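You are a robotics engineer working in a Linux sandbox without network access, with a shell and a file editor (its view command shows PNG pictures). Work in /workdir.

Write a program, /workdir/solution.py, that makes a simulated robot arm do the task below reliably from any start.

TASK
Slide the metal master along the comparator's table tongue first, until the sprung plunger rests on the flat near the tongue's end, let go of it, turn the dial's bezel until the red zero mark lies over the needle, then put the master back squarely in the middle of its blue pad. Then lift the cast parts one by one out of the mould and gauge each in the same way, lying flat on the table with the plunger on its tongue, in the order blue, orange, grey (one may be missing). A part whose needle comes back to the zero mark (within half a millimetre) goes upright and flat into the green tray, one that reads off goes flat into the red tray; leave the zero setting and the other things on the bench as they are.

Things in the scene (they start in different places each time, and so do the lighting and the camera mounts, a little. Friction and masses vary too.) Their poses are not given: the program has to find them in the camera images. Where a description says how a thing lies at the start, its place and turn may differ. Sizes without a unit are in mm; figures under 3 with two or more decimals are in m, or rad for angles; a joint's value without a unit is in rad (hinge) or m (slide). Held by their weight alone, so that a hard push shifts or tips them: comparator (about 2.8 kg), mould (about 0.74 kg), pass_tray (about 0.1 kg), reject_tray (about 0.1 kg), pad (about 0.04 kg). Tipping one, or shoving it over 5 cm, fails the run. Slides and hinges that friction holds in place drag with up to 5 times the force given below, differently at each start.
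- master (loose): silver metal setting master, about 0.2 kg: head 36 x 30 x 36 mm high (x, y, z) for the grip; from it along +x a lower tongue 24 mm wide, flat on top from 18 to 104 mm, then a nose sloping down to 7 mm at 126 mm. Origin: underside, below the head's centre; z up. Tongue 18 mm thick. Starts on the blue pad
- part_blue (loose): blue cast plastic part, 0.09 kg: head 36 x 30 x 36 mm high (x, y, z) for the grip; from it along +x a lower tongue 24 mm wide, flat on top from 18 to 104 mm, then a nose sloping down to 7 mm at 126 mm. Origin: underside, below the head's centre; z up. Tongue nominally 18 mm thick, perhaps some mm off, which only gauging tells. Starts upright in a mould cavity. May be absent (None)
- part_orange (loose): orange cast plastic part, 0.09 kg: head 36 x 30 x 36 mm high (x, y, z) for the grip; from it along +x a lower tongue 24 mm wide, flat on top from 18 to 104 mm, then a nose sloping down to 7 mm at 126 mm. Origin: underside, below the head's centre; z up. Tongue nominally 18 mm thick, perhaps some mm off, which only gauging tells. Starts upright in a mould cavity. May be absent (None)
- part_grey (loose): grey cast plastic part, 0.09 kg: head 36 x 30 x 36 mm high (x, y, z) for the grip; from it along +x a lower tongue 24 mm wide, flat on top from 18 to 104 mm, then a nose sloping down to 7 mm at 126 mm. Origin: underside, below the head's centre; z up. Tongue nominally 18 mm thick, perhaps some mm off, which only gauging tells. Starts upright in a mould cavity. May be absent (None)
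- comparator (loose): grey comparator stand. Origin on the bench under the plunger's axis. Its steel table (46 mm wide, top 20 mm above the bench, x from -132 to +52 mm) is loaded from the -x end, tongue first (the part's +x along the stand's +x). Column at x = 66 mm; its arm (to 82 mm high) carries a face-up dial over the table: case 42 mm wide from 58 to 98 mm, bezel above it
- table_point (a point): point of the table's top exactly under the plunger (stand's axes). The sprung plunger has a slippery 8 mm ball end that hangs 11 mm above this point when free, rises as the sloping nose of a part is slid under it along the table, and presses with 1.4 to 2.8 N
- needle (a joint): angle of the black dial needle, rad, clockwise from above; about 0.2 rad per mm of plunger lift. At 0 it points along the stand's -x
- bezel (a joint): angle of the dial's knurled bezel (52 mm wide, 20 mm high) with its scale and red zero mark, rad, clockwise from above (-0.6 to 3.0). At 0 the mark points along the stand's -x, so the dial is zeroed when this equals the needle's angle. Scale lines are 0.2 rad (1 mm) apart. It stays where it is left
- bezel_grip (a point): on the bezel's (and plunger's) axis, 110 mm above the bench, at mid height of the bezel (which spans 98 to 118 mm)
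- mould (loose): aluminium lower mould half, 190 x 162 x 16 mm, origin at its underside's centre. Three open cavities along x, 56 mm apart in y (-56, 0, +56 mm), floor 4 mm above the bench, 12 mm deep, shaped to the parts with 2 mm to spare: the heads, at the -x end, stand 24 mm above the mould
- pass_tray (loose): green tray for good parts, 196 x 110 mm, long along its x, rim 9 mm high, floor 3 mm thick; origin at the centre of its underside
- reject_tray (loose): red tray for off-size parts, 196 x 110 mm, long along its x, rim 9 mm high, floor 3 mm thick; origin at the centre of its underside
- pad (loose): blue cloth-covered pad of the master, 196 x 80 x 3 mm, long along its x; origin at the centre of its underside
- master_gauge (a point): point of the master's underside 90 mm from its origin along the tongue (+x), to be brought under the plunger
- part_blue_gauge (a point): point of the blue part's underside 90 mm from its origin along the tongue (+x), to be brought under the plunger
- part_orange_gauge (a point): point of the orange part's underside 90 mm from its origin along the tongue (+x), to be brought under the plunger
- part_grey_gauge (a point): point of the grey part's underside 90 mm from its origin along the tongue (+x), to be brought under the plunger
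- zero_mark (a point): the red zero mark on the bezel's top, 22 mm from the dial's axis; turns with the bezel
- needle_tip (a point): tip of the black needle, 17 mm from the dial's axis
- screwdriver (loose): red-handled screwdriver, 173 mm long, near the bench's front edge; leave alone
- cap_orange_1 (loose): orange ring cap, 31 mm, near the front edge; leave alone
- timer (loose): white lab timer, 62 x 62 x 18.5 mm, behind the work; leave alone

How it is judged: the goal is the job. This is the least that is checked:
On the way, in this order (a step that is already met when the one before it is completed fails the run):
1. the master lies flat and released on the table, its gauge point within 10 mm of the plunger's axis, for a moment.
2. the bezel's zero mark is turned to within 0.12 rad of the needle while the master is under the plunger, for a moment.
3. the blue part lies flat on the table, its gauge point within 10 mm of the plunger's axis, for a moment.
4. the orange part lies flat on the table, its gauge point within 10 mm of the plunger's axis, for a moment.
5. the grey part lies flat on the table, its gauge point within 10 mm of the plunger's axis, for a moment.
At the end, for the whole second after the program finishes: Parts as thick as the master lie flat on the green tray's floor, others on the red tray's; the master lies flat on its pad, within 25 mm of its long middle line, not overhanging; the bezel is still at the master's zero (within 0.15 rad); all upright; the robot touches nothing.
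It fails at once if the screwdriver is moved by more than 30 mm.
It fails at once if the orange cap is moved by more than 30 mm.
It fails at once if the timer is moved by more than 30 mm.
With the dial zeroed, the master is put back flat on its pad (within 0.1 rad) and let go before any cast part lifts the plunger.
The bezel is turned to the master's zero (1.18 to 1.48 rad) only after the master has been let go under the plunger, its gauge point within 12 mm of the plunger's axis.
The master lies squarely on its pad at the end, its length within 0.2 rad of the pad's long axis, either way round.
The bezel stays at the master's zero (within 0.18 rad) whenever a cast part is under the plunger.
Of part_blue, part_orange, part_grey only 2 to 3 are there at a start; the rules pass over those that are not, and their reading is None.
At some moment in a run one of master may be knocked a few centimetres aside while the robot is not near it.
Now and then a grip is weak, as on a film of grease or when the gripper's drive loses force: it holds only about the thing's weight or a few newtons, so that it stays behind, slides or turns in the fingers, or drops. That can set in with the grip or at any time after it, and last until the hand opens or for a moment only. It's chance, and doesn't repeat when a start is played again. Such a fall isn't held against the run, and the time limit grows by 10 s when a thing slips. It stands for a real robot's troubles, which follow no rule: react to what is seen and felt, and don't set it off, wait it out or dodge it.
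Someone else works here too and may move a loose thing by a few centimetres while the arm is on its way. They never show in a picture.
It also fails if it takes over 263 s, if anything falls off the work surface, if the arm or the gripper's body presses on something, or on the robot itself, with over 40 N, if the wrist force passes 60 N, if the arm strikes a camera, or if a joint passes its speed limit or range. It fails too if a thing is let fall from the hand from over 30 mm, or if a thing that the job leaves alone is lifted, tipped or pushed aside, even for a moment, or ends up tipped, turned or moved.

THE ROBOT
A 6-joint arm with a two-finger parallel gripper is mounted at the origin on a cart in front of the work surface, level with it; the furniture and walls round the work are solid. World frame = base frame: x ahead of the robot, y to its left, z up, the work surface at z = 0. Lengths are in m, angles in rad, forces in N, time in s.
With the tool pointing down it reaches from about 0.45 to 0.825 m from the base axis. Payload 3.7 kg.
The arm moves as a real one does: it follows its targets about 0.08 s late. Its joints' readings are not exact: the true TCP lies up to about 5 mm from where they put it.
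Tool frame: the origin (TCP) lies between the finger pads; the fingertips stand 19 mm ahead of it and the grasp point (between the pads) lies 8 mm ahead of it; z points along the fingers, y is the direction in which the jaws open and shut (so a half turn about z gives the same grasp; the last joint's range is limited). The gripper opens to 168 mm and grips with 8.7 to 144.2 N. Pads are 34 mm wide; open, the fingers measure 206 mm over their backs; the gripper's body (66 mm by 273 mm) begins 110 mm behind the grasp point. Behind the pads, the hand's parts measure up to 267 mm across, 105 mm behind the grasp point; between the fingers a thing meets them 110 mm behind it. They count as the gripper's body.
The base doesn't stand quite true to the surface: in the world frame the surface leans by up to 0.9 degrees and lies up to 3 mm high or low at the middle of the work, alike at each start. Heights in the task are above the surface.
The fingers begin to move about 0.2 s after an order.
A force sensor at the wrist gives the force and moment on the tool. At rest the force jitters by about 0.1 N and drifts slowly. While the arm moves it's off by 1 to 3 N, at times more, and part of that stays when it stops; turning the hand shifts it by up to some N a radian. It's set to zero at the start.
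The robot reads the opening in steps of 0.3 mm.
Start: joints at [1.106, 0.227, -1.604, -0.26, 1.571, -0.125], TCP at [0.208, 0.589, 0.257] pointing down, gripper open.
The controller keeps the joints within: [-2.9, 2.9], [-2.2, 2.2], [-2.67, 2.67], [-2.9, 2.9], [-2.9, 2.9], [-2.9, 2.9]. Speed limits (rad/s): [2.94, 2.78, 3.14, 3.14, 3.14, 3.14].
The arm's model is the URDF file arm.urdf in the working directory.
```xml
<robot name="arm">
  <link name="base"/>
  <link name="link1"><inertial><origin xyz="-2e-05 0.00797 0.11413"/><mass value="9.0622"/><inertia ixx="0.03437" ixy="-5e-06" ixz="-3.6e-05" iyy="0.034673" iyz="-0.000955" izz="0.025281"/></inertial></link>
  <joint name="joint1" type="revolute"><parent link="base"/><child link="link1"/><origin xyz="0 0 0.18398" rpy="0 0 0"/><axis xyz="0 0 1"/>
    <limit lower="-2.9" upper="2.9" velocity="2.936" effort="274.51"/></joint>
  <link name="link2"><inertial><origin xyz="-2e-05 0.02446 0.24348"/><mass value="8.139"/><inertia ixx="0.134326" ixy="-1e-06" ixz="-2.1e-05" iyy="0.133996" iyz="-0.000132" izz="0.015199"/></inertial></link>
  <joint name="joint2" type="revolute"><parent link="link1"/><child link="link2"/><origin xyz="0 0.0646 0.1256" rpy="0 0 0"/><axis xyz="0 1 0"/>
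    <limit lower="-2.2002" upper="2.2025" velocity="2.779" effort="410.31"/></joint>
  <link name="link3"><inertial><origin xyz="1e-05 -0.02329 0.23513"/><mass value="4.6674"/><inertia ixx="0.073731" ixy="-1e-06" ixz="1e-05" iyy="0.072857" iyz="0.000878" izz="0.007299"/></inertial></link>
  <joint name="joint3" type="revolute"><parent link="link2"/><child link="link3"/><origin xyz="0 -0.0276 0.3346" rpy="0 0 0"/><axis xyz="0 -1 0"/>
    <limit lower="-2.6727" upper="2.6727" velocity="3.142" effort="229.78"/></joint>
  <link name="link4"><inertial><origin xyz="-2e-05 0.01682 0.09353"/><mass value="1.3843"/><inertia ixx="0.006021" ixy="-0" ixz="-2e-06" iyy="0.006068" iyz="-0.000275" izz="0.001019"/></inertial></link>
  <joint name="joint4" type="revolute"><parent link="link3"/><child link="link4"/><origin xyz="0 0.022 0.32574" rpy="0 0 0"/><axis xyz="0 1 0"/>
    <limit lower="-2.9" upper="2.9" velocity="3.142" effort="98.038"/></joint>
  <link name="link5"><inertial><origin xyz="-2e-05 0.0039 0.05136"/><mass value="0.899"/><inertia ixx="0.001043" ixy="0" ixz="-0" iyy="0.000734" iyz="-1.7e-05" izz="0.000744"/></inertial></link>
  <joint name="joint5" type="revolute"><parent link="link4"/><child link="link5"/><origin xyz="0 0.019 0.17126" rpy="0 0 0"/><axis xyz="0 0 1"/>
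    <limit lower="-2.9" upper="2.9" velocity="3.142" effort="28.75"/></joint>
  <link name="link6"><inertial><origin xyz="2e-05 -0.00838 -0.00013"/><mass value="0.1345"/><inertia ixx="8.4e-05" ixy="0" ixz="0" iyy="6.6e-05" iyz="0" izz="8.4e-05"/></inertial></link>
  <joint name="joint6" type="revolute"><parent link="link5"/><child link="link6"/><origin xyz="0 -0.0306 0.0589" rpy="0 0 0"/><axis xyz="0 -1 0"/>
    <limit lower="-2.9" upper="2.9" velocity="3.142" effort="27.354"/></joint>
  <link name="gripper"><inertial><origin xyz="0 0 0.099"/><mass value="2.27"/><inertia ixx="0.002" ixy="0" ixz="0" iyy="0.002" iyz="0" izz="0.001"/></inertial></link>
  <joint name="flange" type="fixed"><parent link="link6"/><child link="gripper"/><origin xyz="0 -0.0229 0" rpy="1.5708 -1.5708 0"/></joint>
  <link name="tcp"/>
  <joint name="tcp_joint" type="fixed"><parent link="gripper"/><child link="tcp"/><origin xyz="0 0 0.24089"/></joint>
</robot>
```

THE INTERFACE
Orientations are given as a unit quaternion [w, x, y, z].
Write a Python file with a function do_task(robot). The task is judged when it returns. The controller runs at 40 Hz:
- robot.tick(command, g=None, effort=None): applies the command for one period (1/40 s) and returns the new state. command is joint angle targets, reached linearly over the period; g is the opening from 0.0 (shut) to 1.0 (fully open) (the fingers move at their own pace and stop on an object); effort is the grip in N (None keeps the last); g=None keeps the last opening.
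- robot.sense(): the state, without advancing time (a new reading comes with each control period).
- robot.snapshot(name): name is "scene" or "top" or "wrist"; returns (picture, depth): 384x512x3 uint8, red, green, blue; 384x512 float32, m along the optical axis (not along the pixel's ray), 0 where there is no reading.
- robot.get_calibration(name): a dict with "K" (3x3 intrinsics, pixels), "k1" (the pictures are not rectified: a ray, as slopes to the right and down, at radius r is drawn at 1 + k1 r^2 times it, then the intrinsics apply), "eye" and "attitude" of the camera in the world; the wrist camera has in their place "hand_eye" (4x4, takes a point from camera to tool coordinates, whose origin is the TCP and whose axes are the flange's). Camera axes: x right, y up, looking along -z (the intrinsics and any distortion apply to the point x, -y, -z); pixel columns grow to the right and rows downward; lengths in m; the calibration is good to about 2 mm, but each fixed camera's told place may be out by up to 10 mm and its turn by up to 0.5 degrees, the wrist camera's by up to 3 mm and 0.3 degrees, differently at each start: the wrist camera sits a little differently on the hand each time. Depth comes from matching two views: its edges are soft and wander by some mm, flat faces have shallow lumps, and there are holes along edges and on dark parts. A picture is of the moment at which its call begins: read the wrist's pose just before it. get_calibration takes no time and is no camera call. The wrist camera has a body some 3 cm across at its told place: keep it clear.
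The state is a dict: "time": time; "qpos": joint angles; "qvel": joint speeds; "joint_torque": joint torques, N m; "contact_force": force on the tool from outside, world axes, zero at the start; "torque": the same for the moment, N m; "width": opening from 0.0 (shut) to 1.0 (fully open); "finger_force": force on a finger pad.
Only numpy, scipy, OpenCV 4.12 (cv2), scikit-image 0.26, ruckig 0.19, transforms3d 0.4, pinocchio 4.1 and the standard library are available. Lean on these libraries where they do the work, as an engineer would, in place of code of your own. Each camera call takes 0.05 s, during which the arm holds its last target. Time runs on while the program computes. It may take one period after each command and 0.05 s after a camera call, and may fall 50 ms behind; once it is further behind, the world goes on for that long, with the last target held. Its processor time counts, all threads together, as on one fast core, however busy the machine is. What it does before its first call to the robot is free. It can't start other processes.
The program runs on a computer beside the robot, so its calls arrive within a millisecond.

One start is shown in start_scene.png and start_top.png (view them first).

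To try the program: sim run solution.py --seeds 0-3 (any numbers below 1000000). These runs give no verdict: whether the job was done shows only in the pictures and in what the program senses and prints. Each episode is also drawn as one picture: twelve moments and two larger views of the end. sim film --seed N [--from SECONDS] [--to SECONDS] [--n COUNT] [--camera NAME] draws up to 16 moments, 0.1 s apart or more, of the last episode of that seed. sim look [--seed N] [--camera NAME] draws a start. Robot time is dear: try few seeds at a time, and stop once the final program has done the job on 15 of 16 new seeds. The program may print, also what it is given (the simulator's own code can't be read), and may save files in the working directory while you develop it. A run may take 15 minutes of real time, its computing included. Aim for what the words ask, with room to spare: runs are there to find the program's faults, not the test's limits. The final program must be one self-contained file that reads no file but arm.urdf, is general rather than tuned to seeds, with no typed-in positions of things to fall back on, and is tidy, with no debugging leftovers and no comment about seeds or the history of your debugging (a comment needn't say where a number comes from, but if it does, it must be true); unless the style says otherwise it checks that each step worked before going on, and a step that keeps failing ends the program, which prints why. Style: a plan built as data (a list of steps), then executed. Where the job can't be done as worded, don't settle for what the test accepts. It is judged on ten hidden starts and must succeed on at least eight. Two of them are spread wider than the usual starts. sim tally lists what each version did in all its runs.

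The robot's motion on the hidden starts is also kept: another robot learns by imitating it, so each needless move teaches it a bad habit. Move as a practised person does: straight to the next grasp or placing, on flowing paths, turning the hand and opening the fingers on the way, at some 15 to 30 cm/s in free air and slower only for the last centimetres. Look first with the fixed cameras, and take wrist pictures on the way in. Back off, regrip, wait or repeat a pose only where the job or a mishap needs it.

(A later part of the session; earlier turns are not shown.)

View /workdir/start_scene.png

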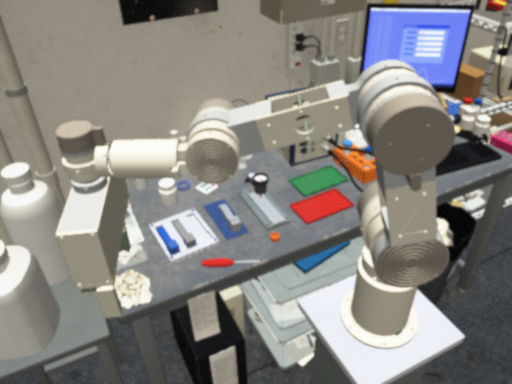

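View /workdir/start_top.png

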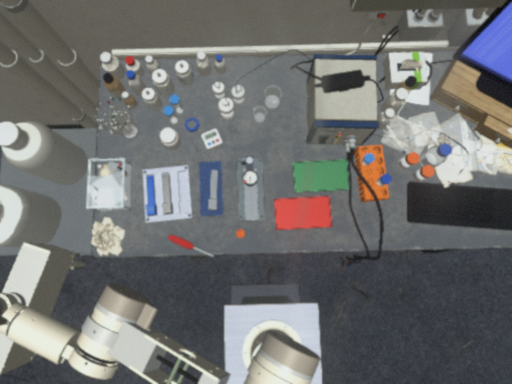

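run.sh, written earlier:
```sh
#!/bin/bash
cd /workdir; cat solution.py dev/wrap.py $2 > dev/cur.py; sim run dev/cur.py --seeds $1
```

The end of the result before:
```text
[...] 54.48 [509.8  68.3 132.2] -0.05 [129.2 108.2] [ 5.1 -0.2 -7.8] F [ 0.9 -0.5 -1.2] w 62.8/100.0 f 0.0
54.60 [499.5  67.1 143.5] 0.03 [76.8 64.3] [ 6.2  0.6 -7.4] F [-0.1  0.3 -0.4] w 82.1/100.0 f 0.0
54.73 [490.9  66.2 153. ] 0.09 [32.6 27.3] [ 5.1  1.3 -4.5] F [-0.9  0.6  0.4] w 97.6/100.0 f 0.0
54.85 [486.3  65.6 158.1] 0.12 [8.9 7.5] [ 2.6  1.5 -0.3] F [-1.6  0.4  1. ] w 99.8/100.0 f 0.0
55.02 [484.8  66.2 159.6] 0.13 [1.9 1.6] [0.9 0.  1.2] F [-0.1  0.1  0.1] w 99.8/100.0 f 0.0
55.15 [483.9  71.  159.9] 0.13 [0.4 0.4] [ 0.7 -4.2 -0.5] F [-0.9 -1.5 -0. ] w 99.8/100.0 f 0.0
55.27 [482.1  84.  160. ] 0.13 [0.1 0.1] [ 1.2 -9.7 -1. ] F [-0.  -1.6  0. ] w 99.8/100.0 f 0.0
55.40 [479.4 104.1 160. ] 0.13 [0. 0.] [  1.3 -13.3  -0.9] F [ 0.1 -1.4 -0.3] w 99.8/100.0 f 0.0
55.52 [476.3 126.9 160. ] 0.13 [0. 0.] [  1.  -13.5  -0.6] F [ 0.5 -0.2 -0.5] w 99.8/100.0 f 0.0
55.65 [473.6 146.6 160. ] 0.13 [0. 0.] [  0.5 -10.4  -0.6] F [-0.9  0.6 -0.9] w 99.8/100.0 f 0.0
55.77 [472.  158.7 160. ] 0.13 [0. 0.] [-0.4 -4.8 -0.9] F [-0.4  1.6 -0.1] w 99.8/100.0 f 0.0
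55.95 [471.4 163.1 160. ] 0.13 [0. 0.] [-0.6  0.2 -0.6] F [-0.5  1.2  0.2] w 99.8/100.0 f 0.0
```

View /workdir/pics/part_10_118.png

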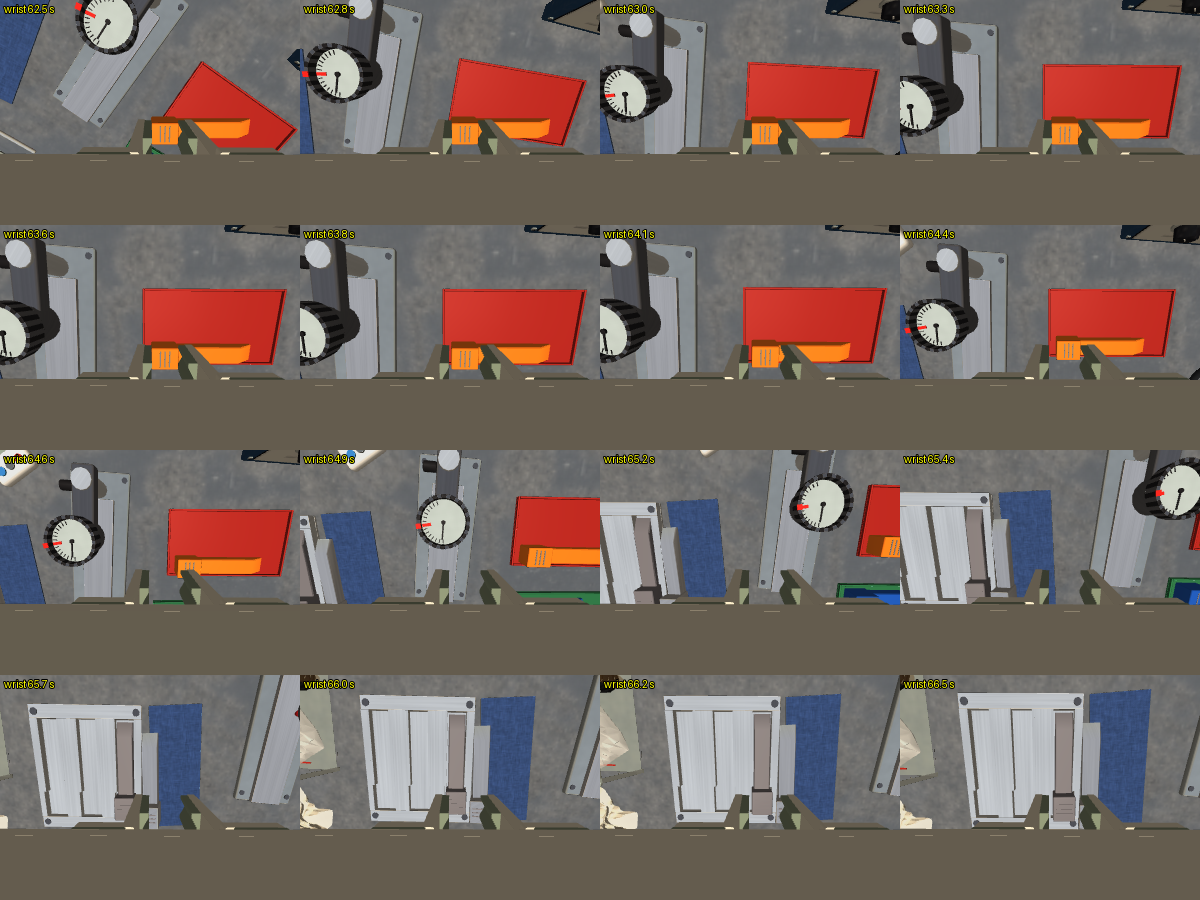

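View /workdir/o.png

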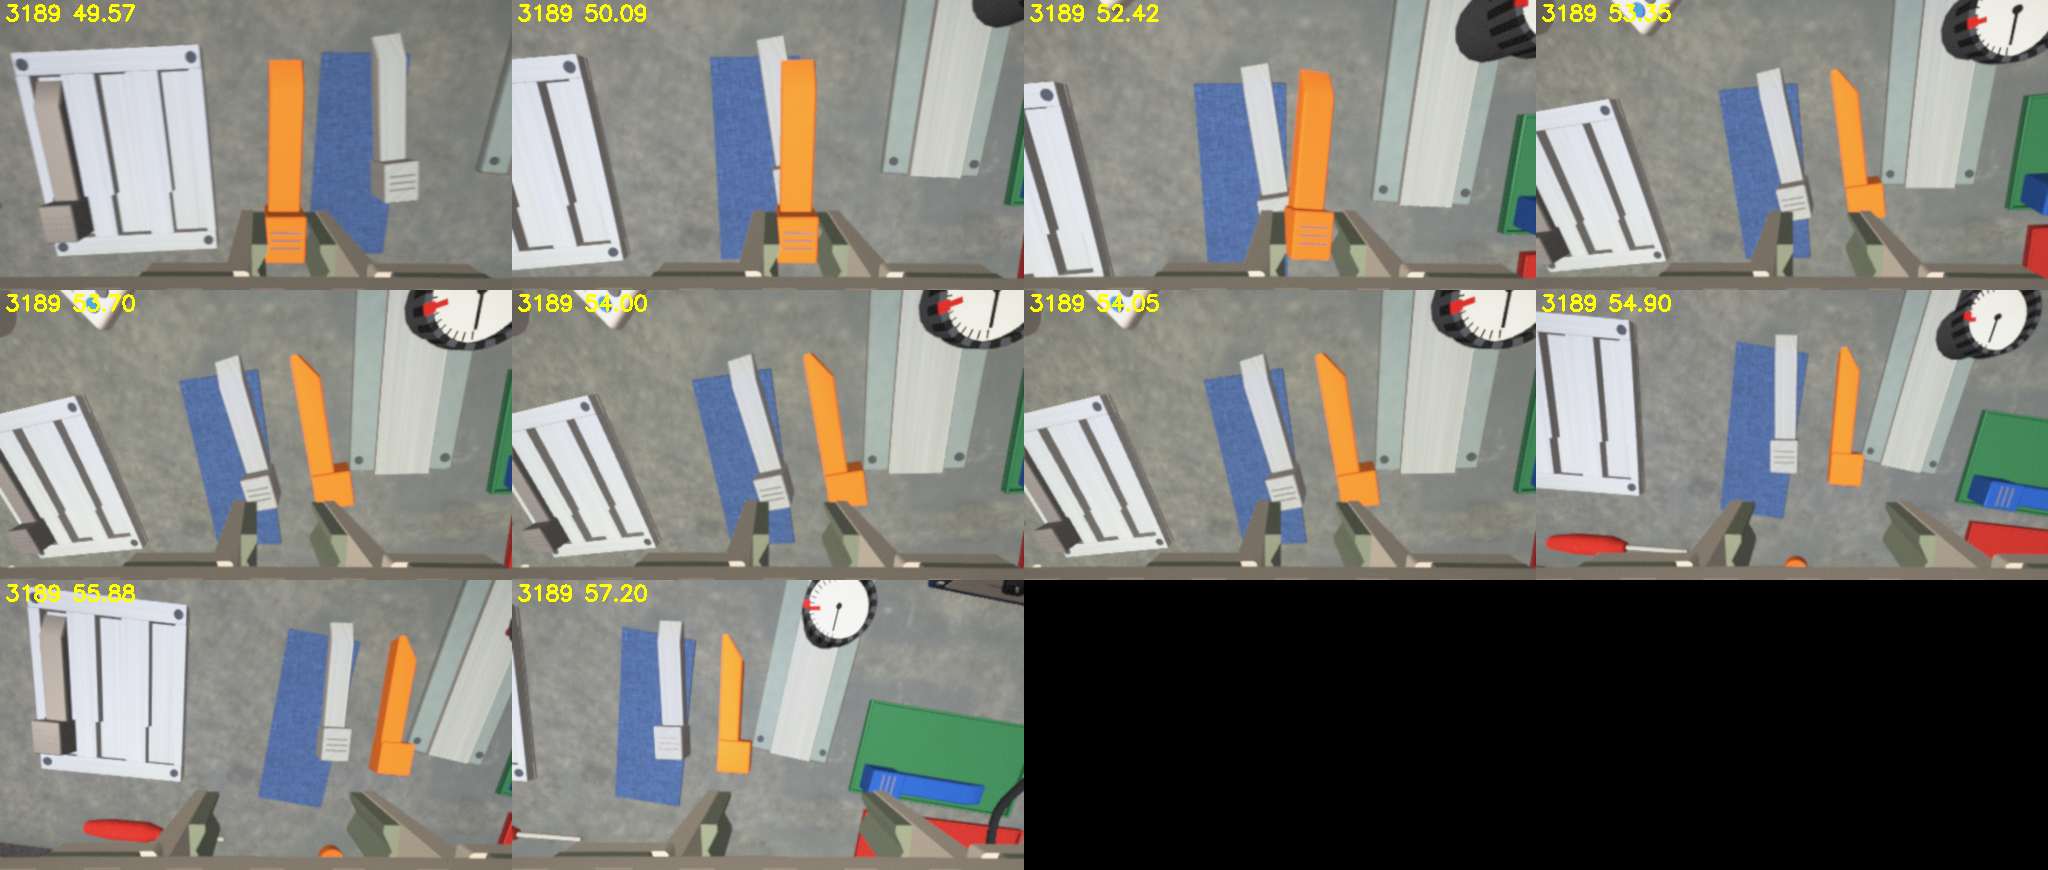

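```bash
cd /workdir && cat > dev/e.py <<'E'
from ed import Ed
with Ed() as rep:
    rep("FINE, WARY = Pace(0.08, 0.4, 1.8)","FINE, WARY = Pace(0.065, 0.4, 1.8)")
    rep.between("    def withdraw(self, _):","\n\nStep = ",'''    def review(self, name):
        """Check from overhead, unless the hand hides it, that the master is still in place; if not,
        return the step that mends that."""
        scene = self.scene
        if norm(self.arm.goal[:2] - scene.poses[name][:2, 3]) < 60 * MM:
            return []
        view = View(*self.robot.snapshot("top"), self.top_lens, scene.eye).find_bench(scene.bench, 12 * MM)
        overhead = copy.deepcopy(scene)
        overhead.track(view, "pad")
        overhead.survey_master(view)
        if overhead.at_home(name, "pad"):
            return []
        print(f"the {name} has been knocked aside")
        scene.poses[name] = overhead.poses[name]
        scene.sighted.discard(name)
        return [Step(Job.stow, name)]

    def finish(self, name):
        """Lift the fingers clear and take a last look at the master."""
        self.arm.glide(frame(z=45 * MM) @ self.arm.aim, FREE)
        self.arm.run()
        mending = self.review(name)
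        return mending and mending + [Step(Job.finish, name)]
''')
    rep('''        plan += [Step(Job.gauge, name), Step(Job.stow, name)]
    return plan + [Step(Job.withdraw, "hand"), Step(Job.review, "master")]''','''        plan += [Step(Job.gauge, name), Step(Job.stow, name), Step(Job.review, "master")]
    return plan + [Step(Job.finish, "master")]''')
    rep('''        overhead = copy.deepcopy(scene)
        overhead.track(view, "pad")
        overhead.survey_master(view)
        if overhead.at_home(name, "pad"):
            return []
        print(f"the {name} has been knocked aside")
        scene.poses[name] = overhead.poses[name]
''','''        scene.track(view, "pad")
        scene.survey_master(view)
        if self.at_home(name):
            return []
        print(f"the {name} has been knocked aside")
''')
    rep('''            self.descend(grasp(), up=scene.as_gripped(name)[:3, 2])
            arm.run(leaving=0.15)
''','''            self.lost.add("master")            # if the fingers meet anything, it will be a knocked master
            self.descend(grasp(), up=scene.as_gripped(name)[:3, 2])
            arm.run(leaving=0.15)
            self.lost.discard("master")
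''')
    rep("if the fingers meet anything, it will be a knocked master","should the fingers bump, it may have been knocked there")
    rep('''        for fixture in FACES:
            self.scene.track(view, fixture)
''','''        for thing in {*FACES, "master"} - {self.held}:
            self.scene.track(view, thing)
''')
    rep('for thing in {*FACES, "master"} - {self.held}:','for thing in sorted({*FACES, "master"} - {self.held}):')
E
python dev/e.py; awk 'length>120' solution.py; dev/run.sh 118,2,123 dev/weak.py | grep -v "hold \[\|grip gave"
```

```text
seed 118: ran (83.88 s, 0.62 s of it while the program computed)
  peaks (forces smoothed over 0.04 s; joint_speed as a share of its limit): {'wrist_N': 19.39, 'joint_speed': 0.55}; upsets: ['comparator was moved 15 mm at 2.3 s', 'master knocked at 53.6 s']
  printed:
      4.47   INJECT master [0.454 0.122 0.075]
     12.82 dial zeroed at 1.33 rad, needle at 1.33 rad
     16.62   INJECT master [0.447 0.195 0.063]
     23.78   INJECT blue [0.448 0.3   0.097]
     31.06 blue reads -0.09 mm: green tray
     34.98   INJECT blue [ 0.454 -0.03   0.065]
     44.15   INJECT orange [0.446 0.258 0.098]
     51.12 orange reads +3.90 mm: red tray
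     52.75   INJECT orange [0.447 0.062 0.084]
     59.35 the master has been knocked aside
     59.35   grip master [-1.571  0.022  0.     0.048]
     69.49   INJECT grey [0.442 0.104 0.077]
     74.09 grey reads -0.10 mm: green tray
     76.37   INJECT grey [ 0.409 -0.022  0.076]
     82.34 done
    log 3261_814
    {'master': 17.1, 'blue': 17.9, 'orange': 21.8, 'grey': 17.8}
    hold min agree 0.86 max dev [  1.1   3.7   2.8 108.7   0.9  15.7]
seed 2: ran (106.21 s, 0.83 s of it while the program computed)
  peaks (forces smoothed over 0.04 s; joint_speed as a share of its limit): {'wrist_N': 13.63, 'joint_speed': 0.54}; upsets: ['comparator was moved 19 mm at 2.8 s', 'master knocked at 47.4 s']
  printed:
      0.00   grip master [-1.571  0.022  0.     0.048]
      4.96   INJECT master [0.562 0.115 0.086]
     22.54 dial zeroed at 1.33 rad, needle at 1.34 rad
     25.99   INJECT master [0.491 0.012 0.077]
     34.24   INJECT blue [0.487 0.252 0.098]
     41.23 blue reads -0.09 mm: green tray
     42.85   INJECT blue [ 0.495 -0.045  0.079]
     49.67 the master has been knocked aside
     58.85   INJECT orange [0.488 0.158 0.096]
     62.11   grip orange [1.571 0.026 0.    0.048]
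     70.41 orange reads +3.99 mm: red tray
     74.61   INJECT orange [ 0.443 -0.158  0.078]
     83.59   INJECT grey [0.479 0.392 0.08 ]
     91.34 grey reads -0.09 mm: green tray
     91.34   grip grey [1.571 0.022 0.    0.048]
     96.42   INJECT grey [ 0.559 -0.136  0.178]
    100.97   grip grey [1.571 0.022 0.    0.048]
    104.69 done
    log 3189_790
    {'master': 17.6, 'blue': 18.0, 'orange': 21.8, 'grey': 18.1}
    hold min agree 0.77 max dev [  4.1   2.6   2.  102.7 146.5  12. ]
seed 123: ran (88.71 s, 0.63 s of it while the program computed)
  peaks (forces smoothed over 0.04 s; joint_speed as a share of its limit): {'wrist_N': 19.77, 'joint_speed': 0.57}; upsets: ['comparator was moved 18 mm at 2.2 s', 'master knocked at 44.7 s']
  printed:
      4.56   INJECT master [0.509 0.113 0.074]
     15.37 dial zeroed at 1.32 rad, needle at 1.33 rad
     18.77   INJECT master [0.524 0.106 0.075]
     26.44   INJECT blue [0.432 0.314 0.085]
     34.53 blue reads -0.08 mm: green tray
     37.51   INJECT blue [0.519 0.045 0.076]
     46.73   INJECT orange [0.454 0.415 0.092]
     54.41 orange reads +3.91 mm: red tray
     56.36   INJECT orange [0.535 0.003 0.075]
      1.290e+00]
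     59.26   grip orange [0.    0.016 0.    0.035]
     63.16 the master has been knocked aside
     71.38   INJECT grey [0.442 0.367 0.08 ]
     78.83 grey reads -0.08 mm: green tray
     81.16   INJECT grey [ 0.431 -0.113  0.106]
     87.22 done
    log 3131_902
    {'master': 18.9, 'blue': 17.8, 'orange': 21.9, 'grey': 17.9}
    hold min agree 0.91 max dev [ 2.1  2.   1.7 63.9 79.5  5.9]
seed 2 drawn, picture: /workdir/pics/film_100_2.png
seed 118 drawn, picture: /workdir/pics/film_100_118.png
seed 123 drawn, picture: /workdir/pics/film_100_123.png
3 run
```

```bash
cd /workdir && cat > dev/e.py <<'E'
from ed import Ed
with Ed() as rep:
    rep("if abs(roll) > 0.12:","if abs(roll) > 0.04:")
    rep('''"""A part's pose in the closed fingers, which square it if it lies just a little canted."""''','''"""The pose to grip a part by: canted as it lies, unless that is too slight to be sure of."""''')
E
python dev/e.py; sim run solution.py --seeds 126-129 && sim run solution.py --seeds 130-133; python dev/ends.py 126 127 128 129 130 131 132 133; sim tally | tail -1
```

View /workdir/o.png

```text
seed 126: ran (55.55 s, 0.33 s of it while the program computed)
  peaks (forces smoothed over 0.04 s; joint_speed as a share of its limit): {'wrist_N': 6.41, 'joint_speed': 0.6}; upsets: ['comparator was moved 18 mm at 2.3 s', 'master knocked at 16.7 s']
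  printed:
    dial zeroed at 1.32 rad, needle at 1.34 rad
    blue reads -0.08 mm: green tray
    the master has been knocked aside
    stow master: the fingers cannot get round the master part this way
    orange reads +3.93 mm: red tray
    grey reads -0.08 mm: green tray
    done
seed 127: ran (50.12 s, 0.14 s of it while the program computed)
  peaks (forces smoothed over 0.04 s; joint_speed as a share of its limit): {'wrist_N': 9.24, 'joint_speed': 0.53}
  printed:
    dial zeroed at 1.33 rad, needle at 1.32 rad
    blue reads -0.11 mm: green tray
    orange reads +3.88 mm: red tray
    grey reads -0.11 mm: green tray
    done
seed 128: ran (39.48 s, 0.11 s of it while the program computed)
  peaks (forces smoothed over 0.04 s; joint_speed as a share of its limit): {'wrist_N': 6.42, 'joint_speed': 0.52}
  printed:
    dial zeroed at 1.33 rad, needle at 1.34 rad
    blue reads -0.18 mm: green tray
    grey reads -0.17 mm: green tray
    done
seed 129: ran (53.28 s, 0.12 s of it while the program computed)
  peaks (forces smoothed over 0.04 s; joint_speed as a share of its limit): {'wrist_N': 8.95, 'joint_speed': 0.53}; upsets: ['master knocked at 29.3 s']
  printed:
    dial zeroed at 1.32 rad, needle at 1.33 rad
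    blue reads -0.10 mm: green tray
    orange reads +3.89 mm: red tray
    the master has been knocked aside
    grey reads -0.10 mm: green tray
    done
seed 126 drawn, picture: /workdir/pics/film_104_126.png
seed 127 drawn, picture: /workdir/pics/film_104_127.png
seed 128 drawn, picture: /workdir/pics/film_104_128.png
seed 129 drawn, picture: /workdir/pics/film_104_129.png
4 run
seed 130: ran (48.68 s, 0.12 s of it while the program computed)
  peaks (forces smoothed over 0.04 s; joint_speed as a share of its limit): {'wrist_N': 19.98, 'joint_speed': 0.53}; upsets: ['comparator was moved 34 mm at 2.0 s', 'master knocked at 20.4 s']
  printed:
    gauge master: the master part slipped in the fingers
    dial zeroed at 1.33 rad, needle at 1.32 rad
    blue reads -0.13 mm: green tray
    the master has been knocked aside
    stow master: the grip gave way
    grey reads -0.13 mm: green tray
    done
seed 131: ran (44.83 s, 0.23 s of it while the program computed)
  peaks (forces smoothed over 0.04 s; joint_speed as a share of its limit): {'wrist_N': 6.33, 'joint_speed': 0.52}; upsets: ['master knocked at 19.0 s']
  printed:
    dial zeroed at 1.31 rad, needle at 1.33 rad
    stow master: the grip gave way
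    blue reads -0.02 mm: green tray
    the master has been knocked aside
    grey reads -0.01 mm: green tray
    done
seed 132: ran (40.48 s, 0.07 s of it while the program computed)
  peaks (forces smoothed over 0.04 s; joint_speed as a share of its limit): {'wrist_N': 17.66, 'joint_speed': 0.53}
  printed:
    dial zeroed at 1.33 rad, needle at 1.33 rad
    gauge blue: the grip gave way
    blue reads -0.12 mm: green tray
    orange reads +3.85 mm: red tray
    done
seed 133: ran (52.38 s, 0.1 s of it while the program computed)
  peaks (forces smoothed over 0.04 s; joint_speed as a share of its limit): {'wrist_N': 19.16, 'joint_speed': 0.53}; upsets: ['comparator was moved 21 mm at 2.1 s']
  printed:
    dial zeroed at 1.33 rad, needle at 1.33 rad
    gauge blue: the grip gave way
    blue reads -0.12 mm: green tray
    orange reads +3.86 mm: red tray
    grey reads -0.13 mm: green tray
    stow grey: the grip gave way
    done
seed 130 drawn, picture: /workdir/pics/film_108_130.png
seed 131 drawn, picture: /workdir/pics/film_108_131.png
seed 132 drawn, picture: /workdir/pics/film_108_132.png
seed 133 drawn, picture: /workdir/pics/film_108_133.png
4 run
version 26, solution.py as it stands: 8 runs, on seeds 126-133; peak wrist force 20 N, highest fall 1 mm, largest shift of a thing to be left alone 0 mm
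```

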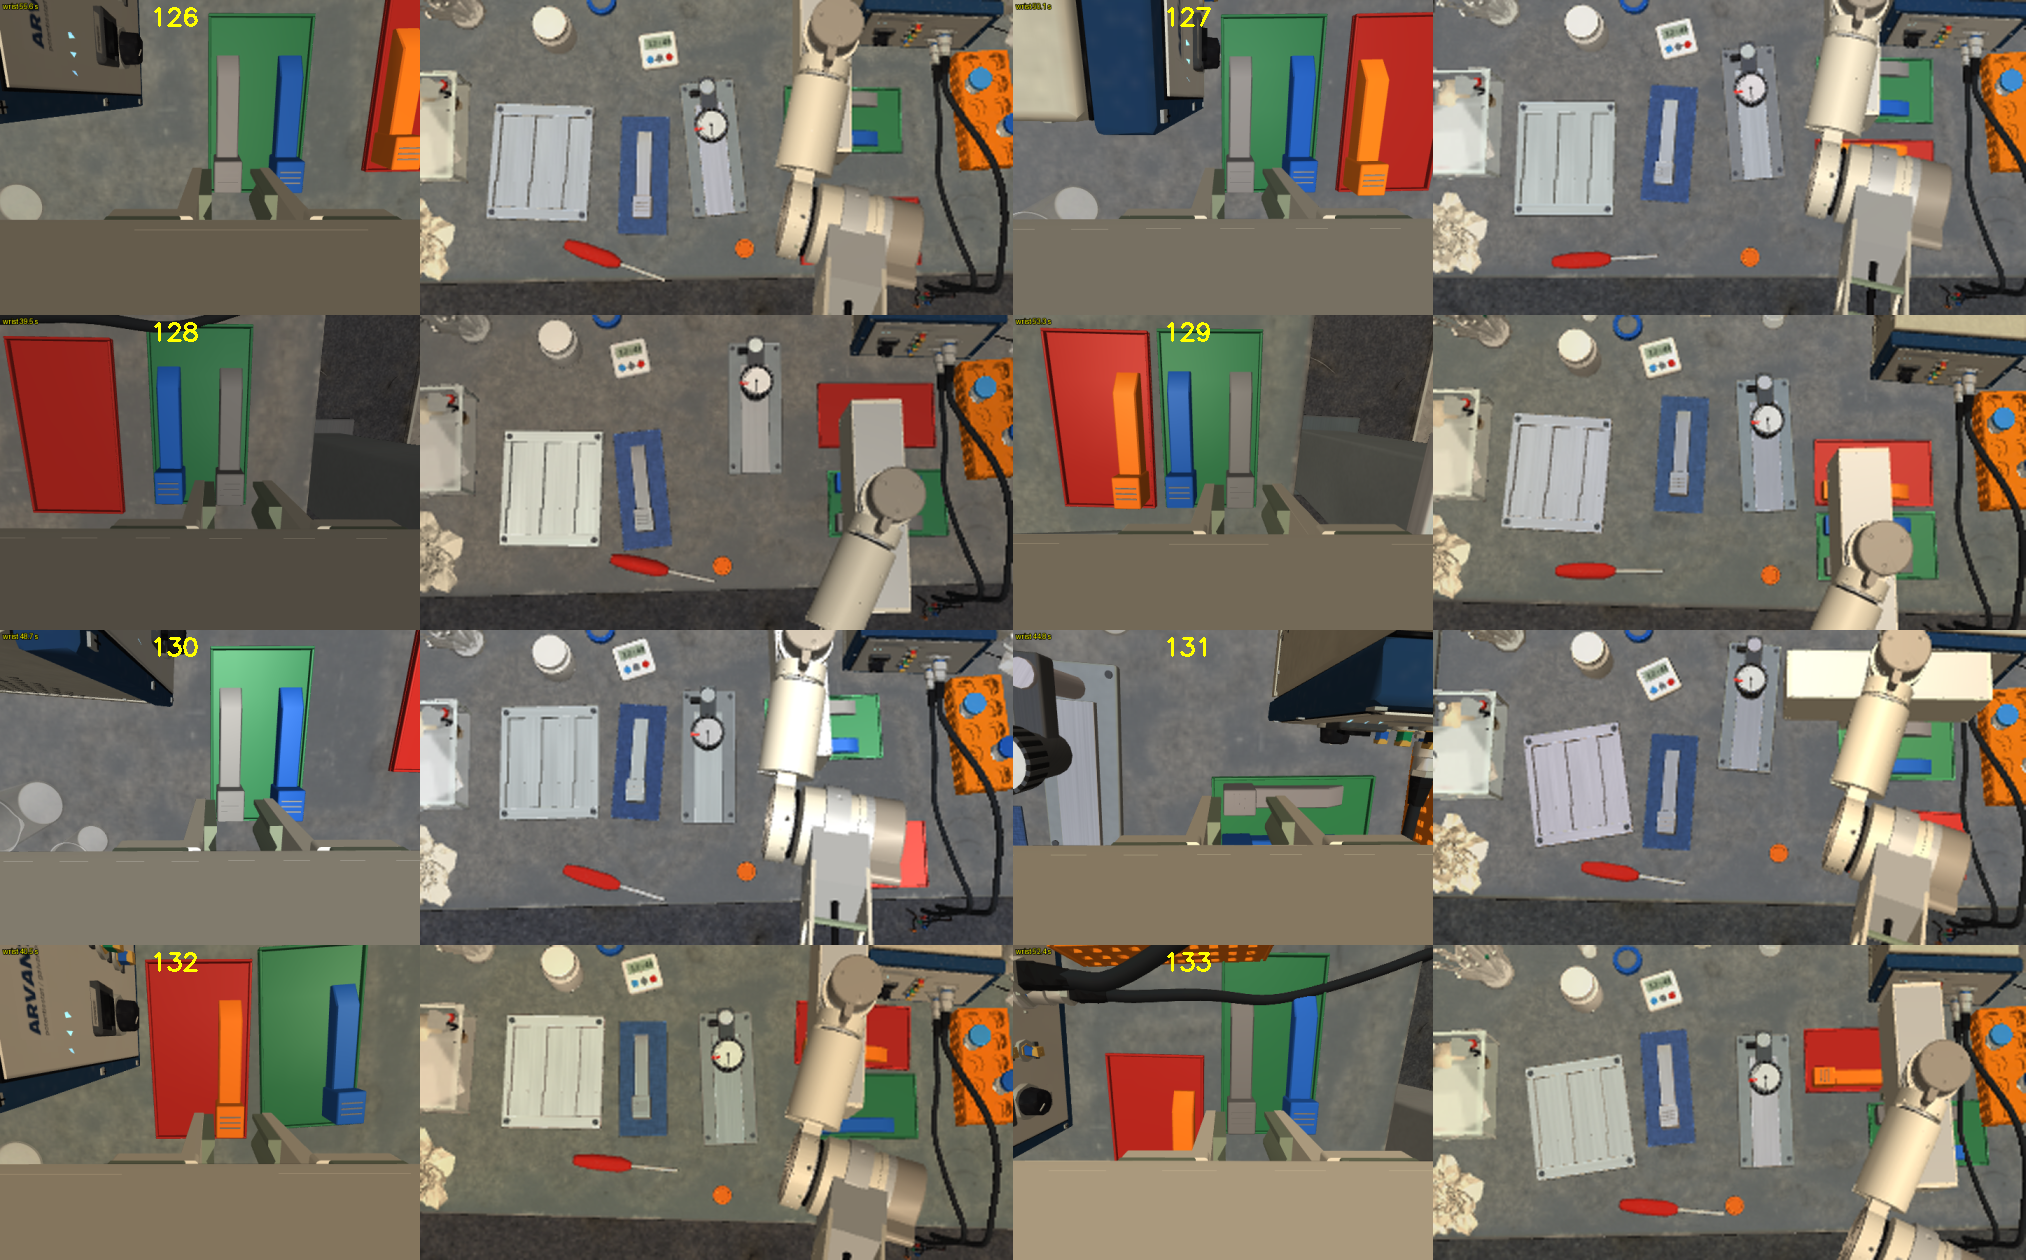

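```bash
cd /workdir && sim run solution.py --seeds 134-137 && sim run solution.py --seeds 138-141; python dev/ends.py 134 135 136 137 138 139 140 141; sim tally | tail -1
```

View /workdir/o.png

```text
seed 134: ran (53.95 s, 0.1 s of it while the program computed)
  peaks (forces smoothed over 0.04 s; joint_speed as a share of its limit): {'wrist_N': 8.46, 'joint_speed': 0.53}; upsets: ['comparator was moved 31 mm at 4.3 s', 'master knocked at 17.2 s']
  printed:
    dial zeroed at 1.33 rad, needle at 1.32 rad
    blue reads -0.13 mm: green tray
    the master has been knocked aside
    orange reads +3.86 mm: red tray
    grey reads -0.13 mm: green tray
    done
seed 135: ran (48.41 s, 0.11 s of it while the program computed)
  peaks (forces smoothed over 0.04 s; joint_speed as a share of its limit): {'wrist_N': 20.97, 'joint_speed': 0.54}; upsets: ['master knocked at 22.9 s']
  printed:
    dial zeroed at 1.32 rad, needle at 1.33 rad
    stow master: the grip gave way
    blue reads -0.06 mm: green tray
    the master has been knocked aside
    stow master: the grip gave way
    orange reads +3.94 mm: red tray
    done
seed 136: ran (54.29 s, 0.17 s of it while the program computed)
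  peaks (forces smoothed over 0.04 s; joint_speed as a share of its limit): {'wrist_N': 11.31, 'joint_speed': 0.55}; upsets: ['comparator was moved 29 mm at 2.3 s', 'master knocked at 24.7 s']
  printed:
    dial zeroed at 1.32 rad, needle at 1.33 rad
    blue reads -0.11 mm: green tray
    the master has been knocked aside
    orange reads +3.89 mm: red tray
    grey reads -0.10 mm: green tray
    done
seed 137: ran (45.33 s, 0.1 s of it while the program computed)
  peaks (forces smoothed over 0.04 s; joint_speed as a share of its limit): {'wrist_N': 6.06, 'joint_speed': 0.53}; upsets: ['comparator was moved 26 mm at 2.1 s', 'master knocked at 37.4 s']
  printed:
    dial zeroed at 1.32 rad, needle at 1.33 rad
    stow master: the grip gave way
    orange reads +3.89 mm: red tray
    grey reads -0.09 mm: green tray
    stow grey: the grip gave way
    the master has been knocked aside
    done
seed 134 drawn, picture: /workdir/pics/film_112_134.png
seed 135 drawn, picture: /workdir/pics/film_112_135.png
seed 136 drawn, picture: /workdir/pics/film_112_136.png
seed 137 drawn, picture: /workdir/pics/film_112_137.png
4 run
seed 138: ran (60.24 s, 0.37 s of it while the program computed)
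  peaks (forces smoothed over 0.04 s; joint_speed as a share of its limit): {'wrist_N': 17.36, 'joint_speed': 0.55}; upsets: ['master knocked at 53.2 s']
  printed:
    dial zeroed at 1.34 rad, needle at 1.34 rad
    gauge orange: the grip gave way
    orange reads +3.94 mm: red tray
    grey reads -0.14 mm: green tray
    stow grey: the grip gave way
    the master has been knocked aside
    done
seed 139: ran (58.61 s, 0.13 s of it while the program computed)
  peaks (forces smoothed over 0.04 s; joint_speed as a share of its limit): {'wrist_N': 18.31, 'joint_speed': 0.54}; upsets: ['master knocked at 26.4 s']
  printed:
    dial zeroed at 1.32 rad, needle at 1.33 rad
    blue reads -0.07 mm: green tray
    stow blue: the grip gave way
    gauge orange: the grip gave way
    gauge orange: the grip gave way
    orange reads +3.92 mm: red tray
    the master has been knocked aside
    grey reads -0.08 mm: green tray
    done
seed 140: ran (36.72 s, 0.14 s of it while the program computed)
  peaks (forces smoothed over 0.04 s; joint_speed as a share of its limit): {'wrist_N': 6.43, 'joint_speed': 0.52}; upsets: ['comparator was moved 17 mm at 2.3 s']
  printed:
    dial zeroed at 1.33 rad, needle at 1.33 rad
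    blue reads -0.10 mm: green tray
    orange reads +3.90 mm: red tray
    done
seed 141: ran (55.45 s, 0.12 s of it while the program computed)
  peaks (forces smoothed over 0.04 s; joint_speed as a share of its limit): {'wrist_N': 19.46, 'joint_speed': 0.52}; upsets: ['comparator was moved 33 mm at 2.5 s', 'master knocked at 17.1 s']
  printed:
    dial zeroed at 1.33 rad, needle at 1.34 rad
    blue reads -0.12 mm: green tray
    the master has been knocked aside
    stow master: the master part slipped in the fingers
    orange reads +3.86 mm: red tray
    grey reads -0.12 mm: green tray
    done
seed 138 drawn, picture: /workdir/pics/film_116_138.png
seed 139 drawn, picture: /workdir/pics/film_116_139.png
seed 140 drawn, picture: /workdir/pics/film_116_140.png
seed 141 drawn, picture: /workdir/pics/film_116_141.png
4 run
version 26, solution.py as it stands: 16 runs, on seeds 126-141; peak wrist force 21 N, highest fall 1 mm, largest shift of a thing to be left alone 0 mm
```

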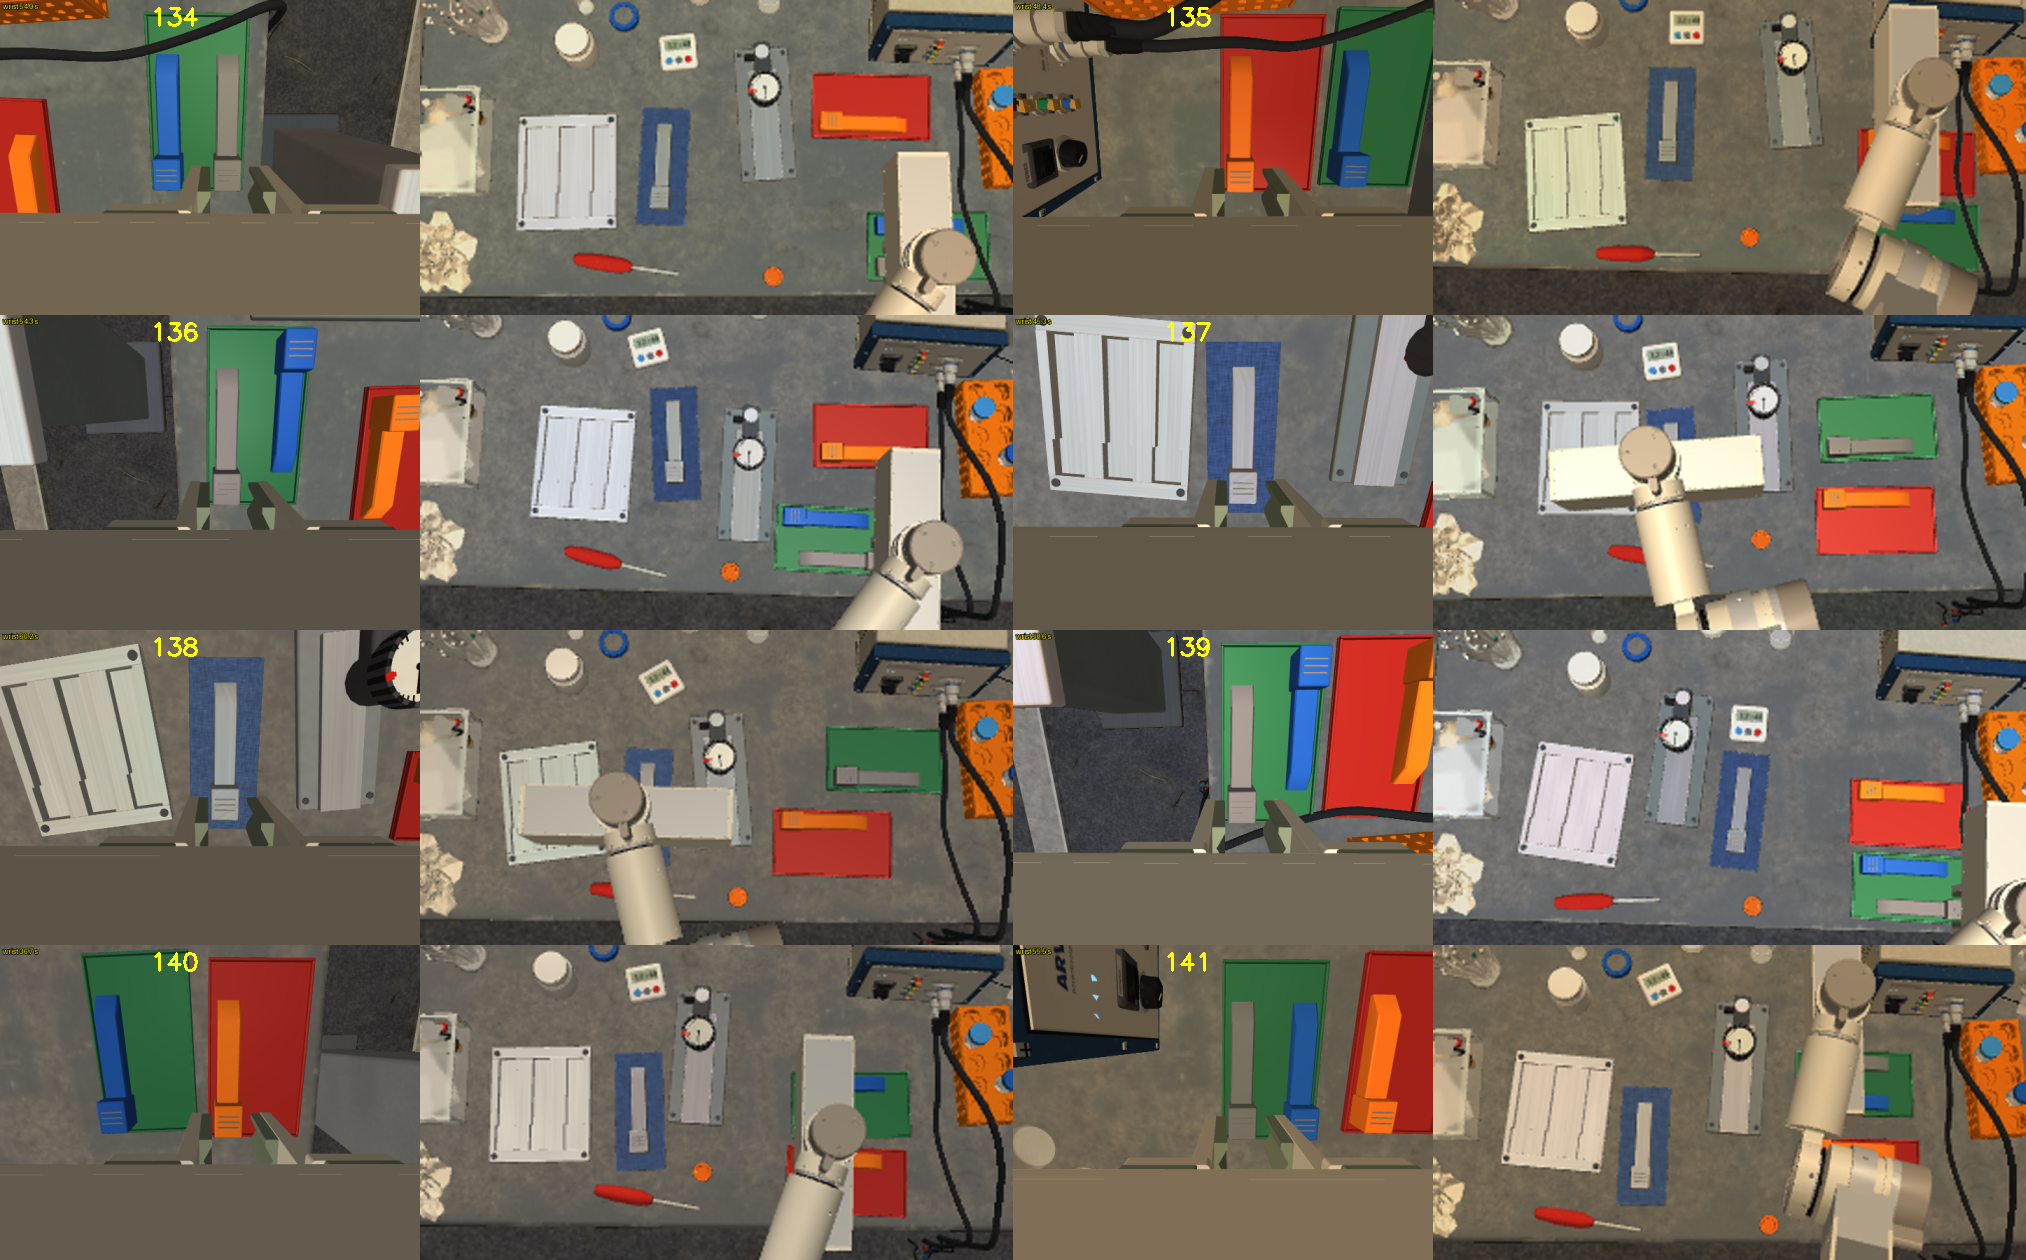

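```bash
cd /workdir && sim film --seed 138 --from 18 --to 54 --n 16 --camera wrist; grep -n -i "seed\|debug\|todo\|pickle\|open(" solution.py; grep -n "^import\|^from" solution.py; for w in $(grep -oE '^[A-Z_, ]+ =' solution.py | tr -d '=' | tr ',' ' ') $(grep -oE 'def [a-z_]+' solution.py | cut -c5-); do [ $(grep -cw $w solution.py) -lt 2 ] && echo unused $w; done; wc -l solution.py; sim tally | tail -14
```

View /workdir/pics/part_11_138.png

```text
picture: /workdir/pics/part_11_138.png
10:from collections import Counter, namedtuple
11:from contextlib import suppress
12:from itertools import product
14:import cv2
15:import numpy as np
16:import pinocchio as pin
17:import ruckig
18:from numpy.lib.stride_tricks import sliding_window_view
19:from numpy.linalg import inv, norm
20:from scipy import ndimage
21:from transforms3d.quaternions import quat2mat
unused do_task
1454 solution.py
versions 1-14: 60 runs
version 15, dev/cur.py: 1 runs, on seeds 101; peak wrist force 40 N, highest fall 0 mm, largest shift of a thing to be left alone 0 mm
version 16, solution.py: 4 runs, on seeds 101,104-106; peak wrist force 21 N, highest fall 1 mm, largest shift of a thing to be left alone 0 mm
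version 17, dev/cur.py: 1 runs, on seeds 105; peak wrist force 20 N, highest fall 0 mm, largest shift of a thing to be left alone 0 mm
version 18, dev/cur.py: 4 runs, on seeds 11-13,101; peak wrist force 22 N, highest fall 24 mm, largest shift of a thing to be left alone 47 mm
version 19, solution.py: 8 runs, on seeds 107-114; peak wrist force 49 N, highest fall 1 mm, largest shift of a thing to be left alone 0 mm
version 20, dev/cur.py: 1 runs, on seeds 114; peak wrist force 52 N, highest fall 0 mm, largest shift of a thing to be left alone 0 mm
version 21, solution.py: 4 runs, on seeds 114-117; peak wrist force 34 N, highest fall 0 mm, largest shift of a thing to be left alone 0 mm
version 22, solution.py: 8 runs, on seeds 118-125; peak wrist force 19 N, highest fall 1 mm, largest shift of a thing to be left alone 3 mm
version 23, dev/cur.py: 3 runs, on seeds 105,118,123; peak wrist force 21 N, highest fall 1 mm, largest shift of a thing to be left alone 38 mm
version 24, dev/cur.py: 3 runs, on seeds 2,101,118; peak wrist force 62 N, highest fall 7 mm, largest shift of a thing to be left alone 3 mm
version 25, dev/cur.py: 3 runs, on seeds 2,118,123; peak wrist force 20 N, highest fall 1 mm, largest shift of a thing to be left alone 2 mm
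version 26, solution.py as it stands: 16 runs, on seeds 126-141; peak wrist force 21 N, highest fall 1 mm, largest shift of a thing to be left alone 0 mm
```

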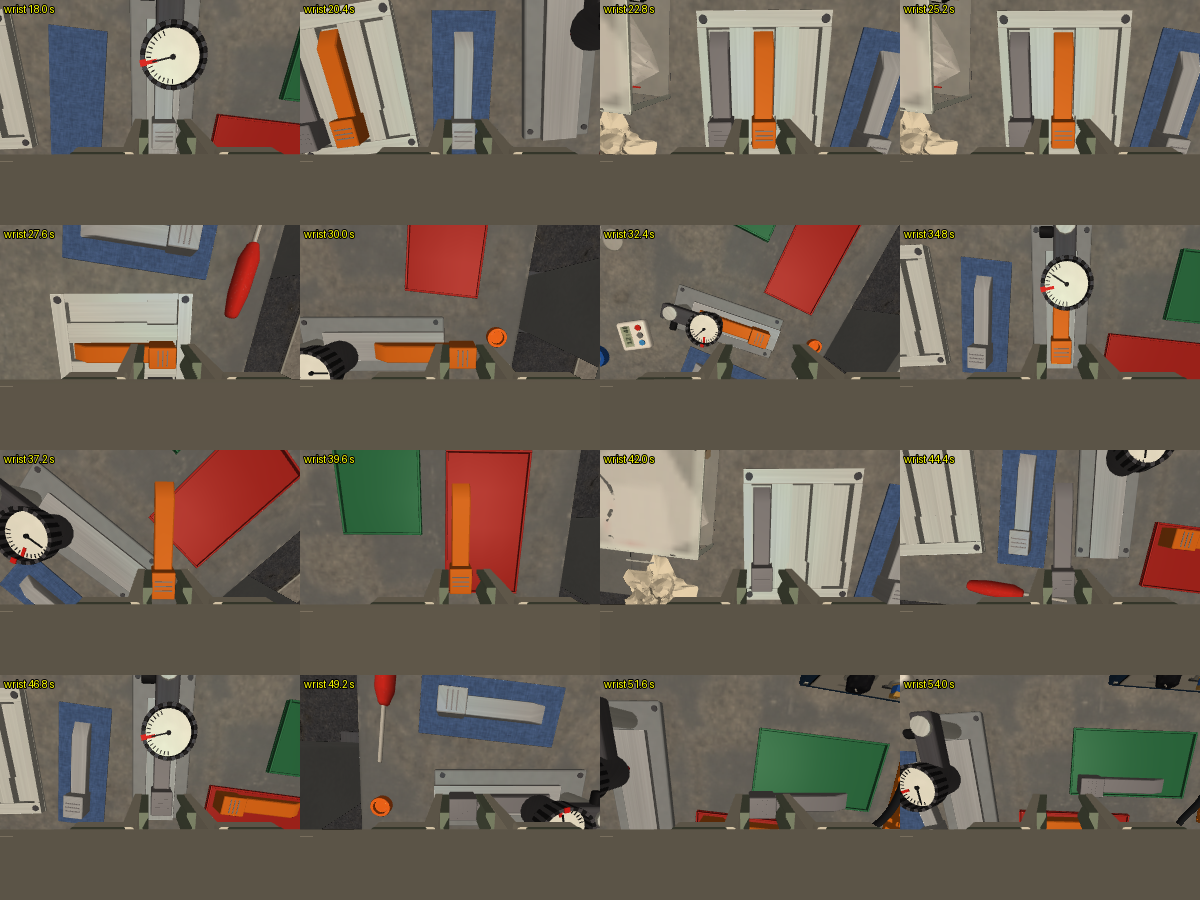

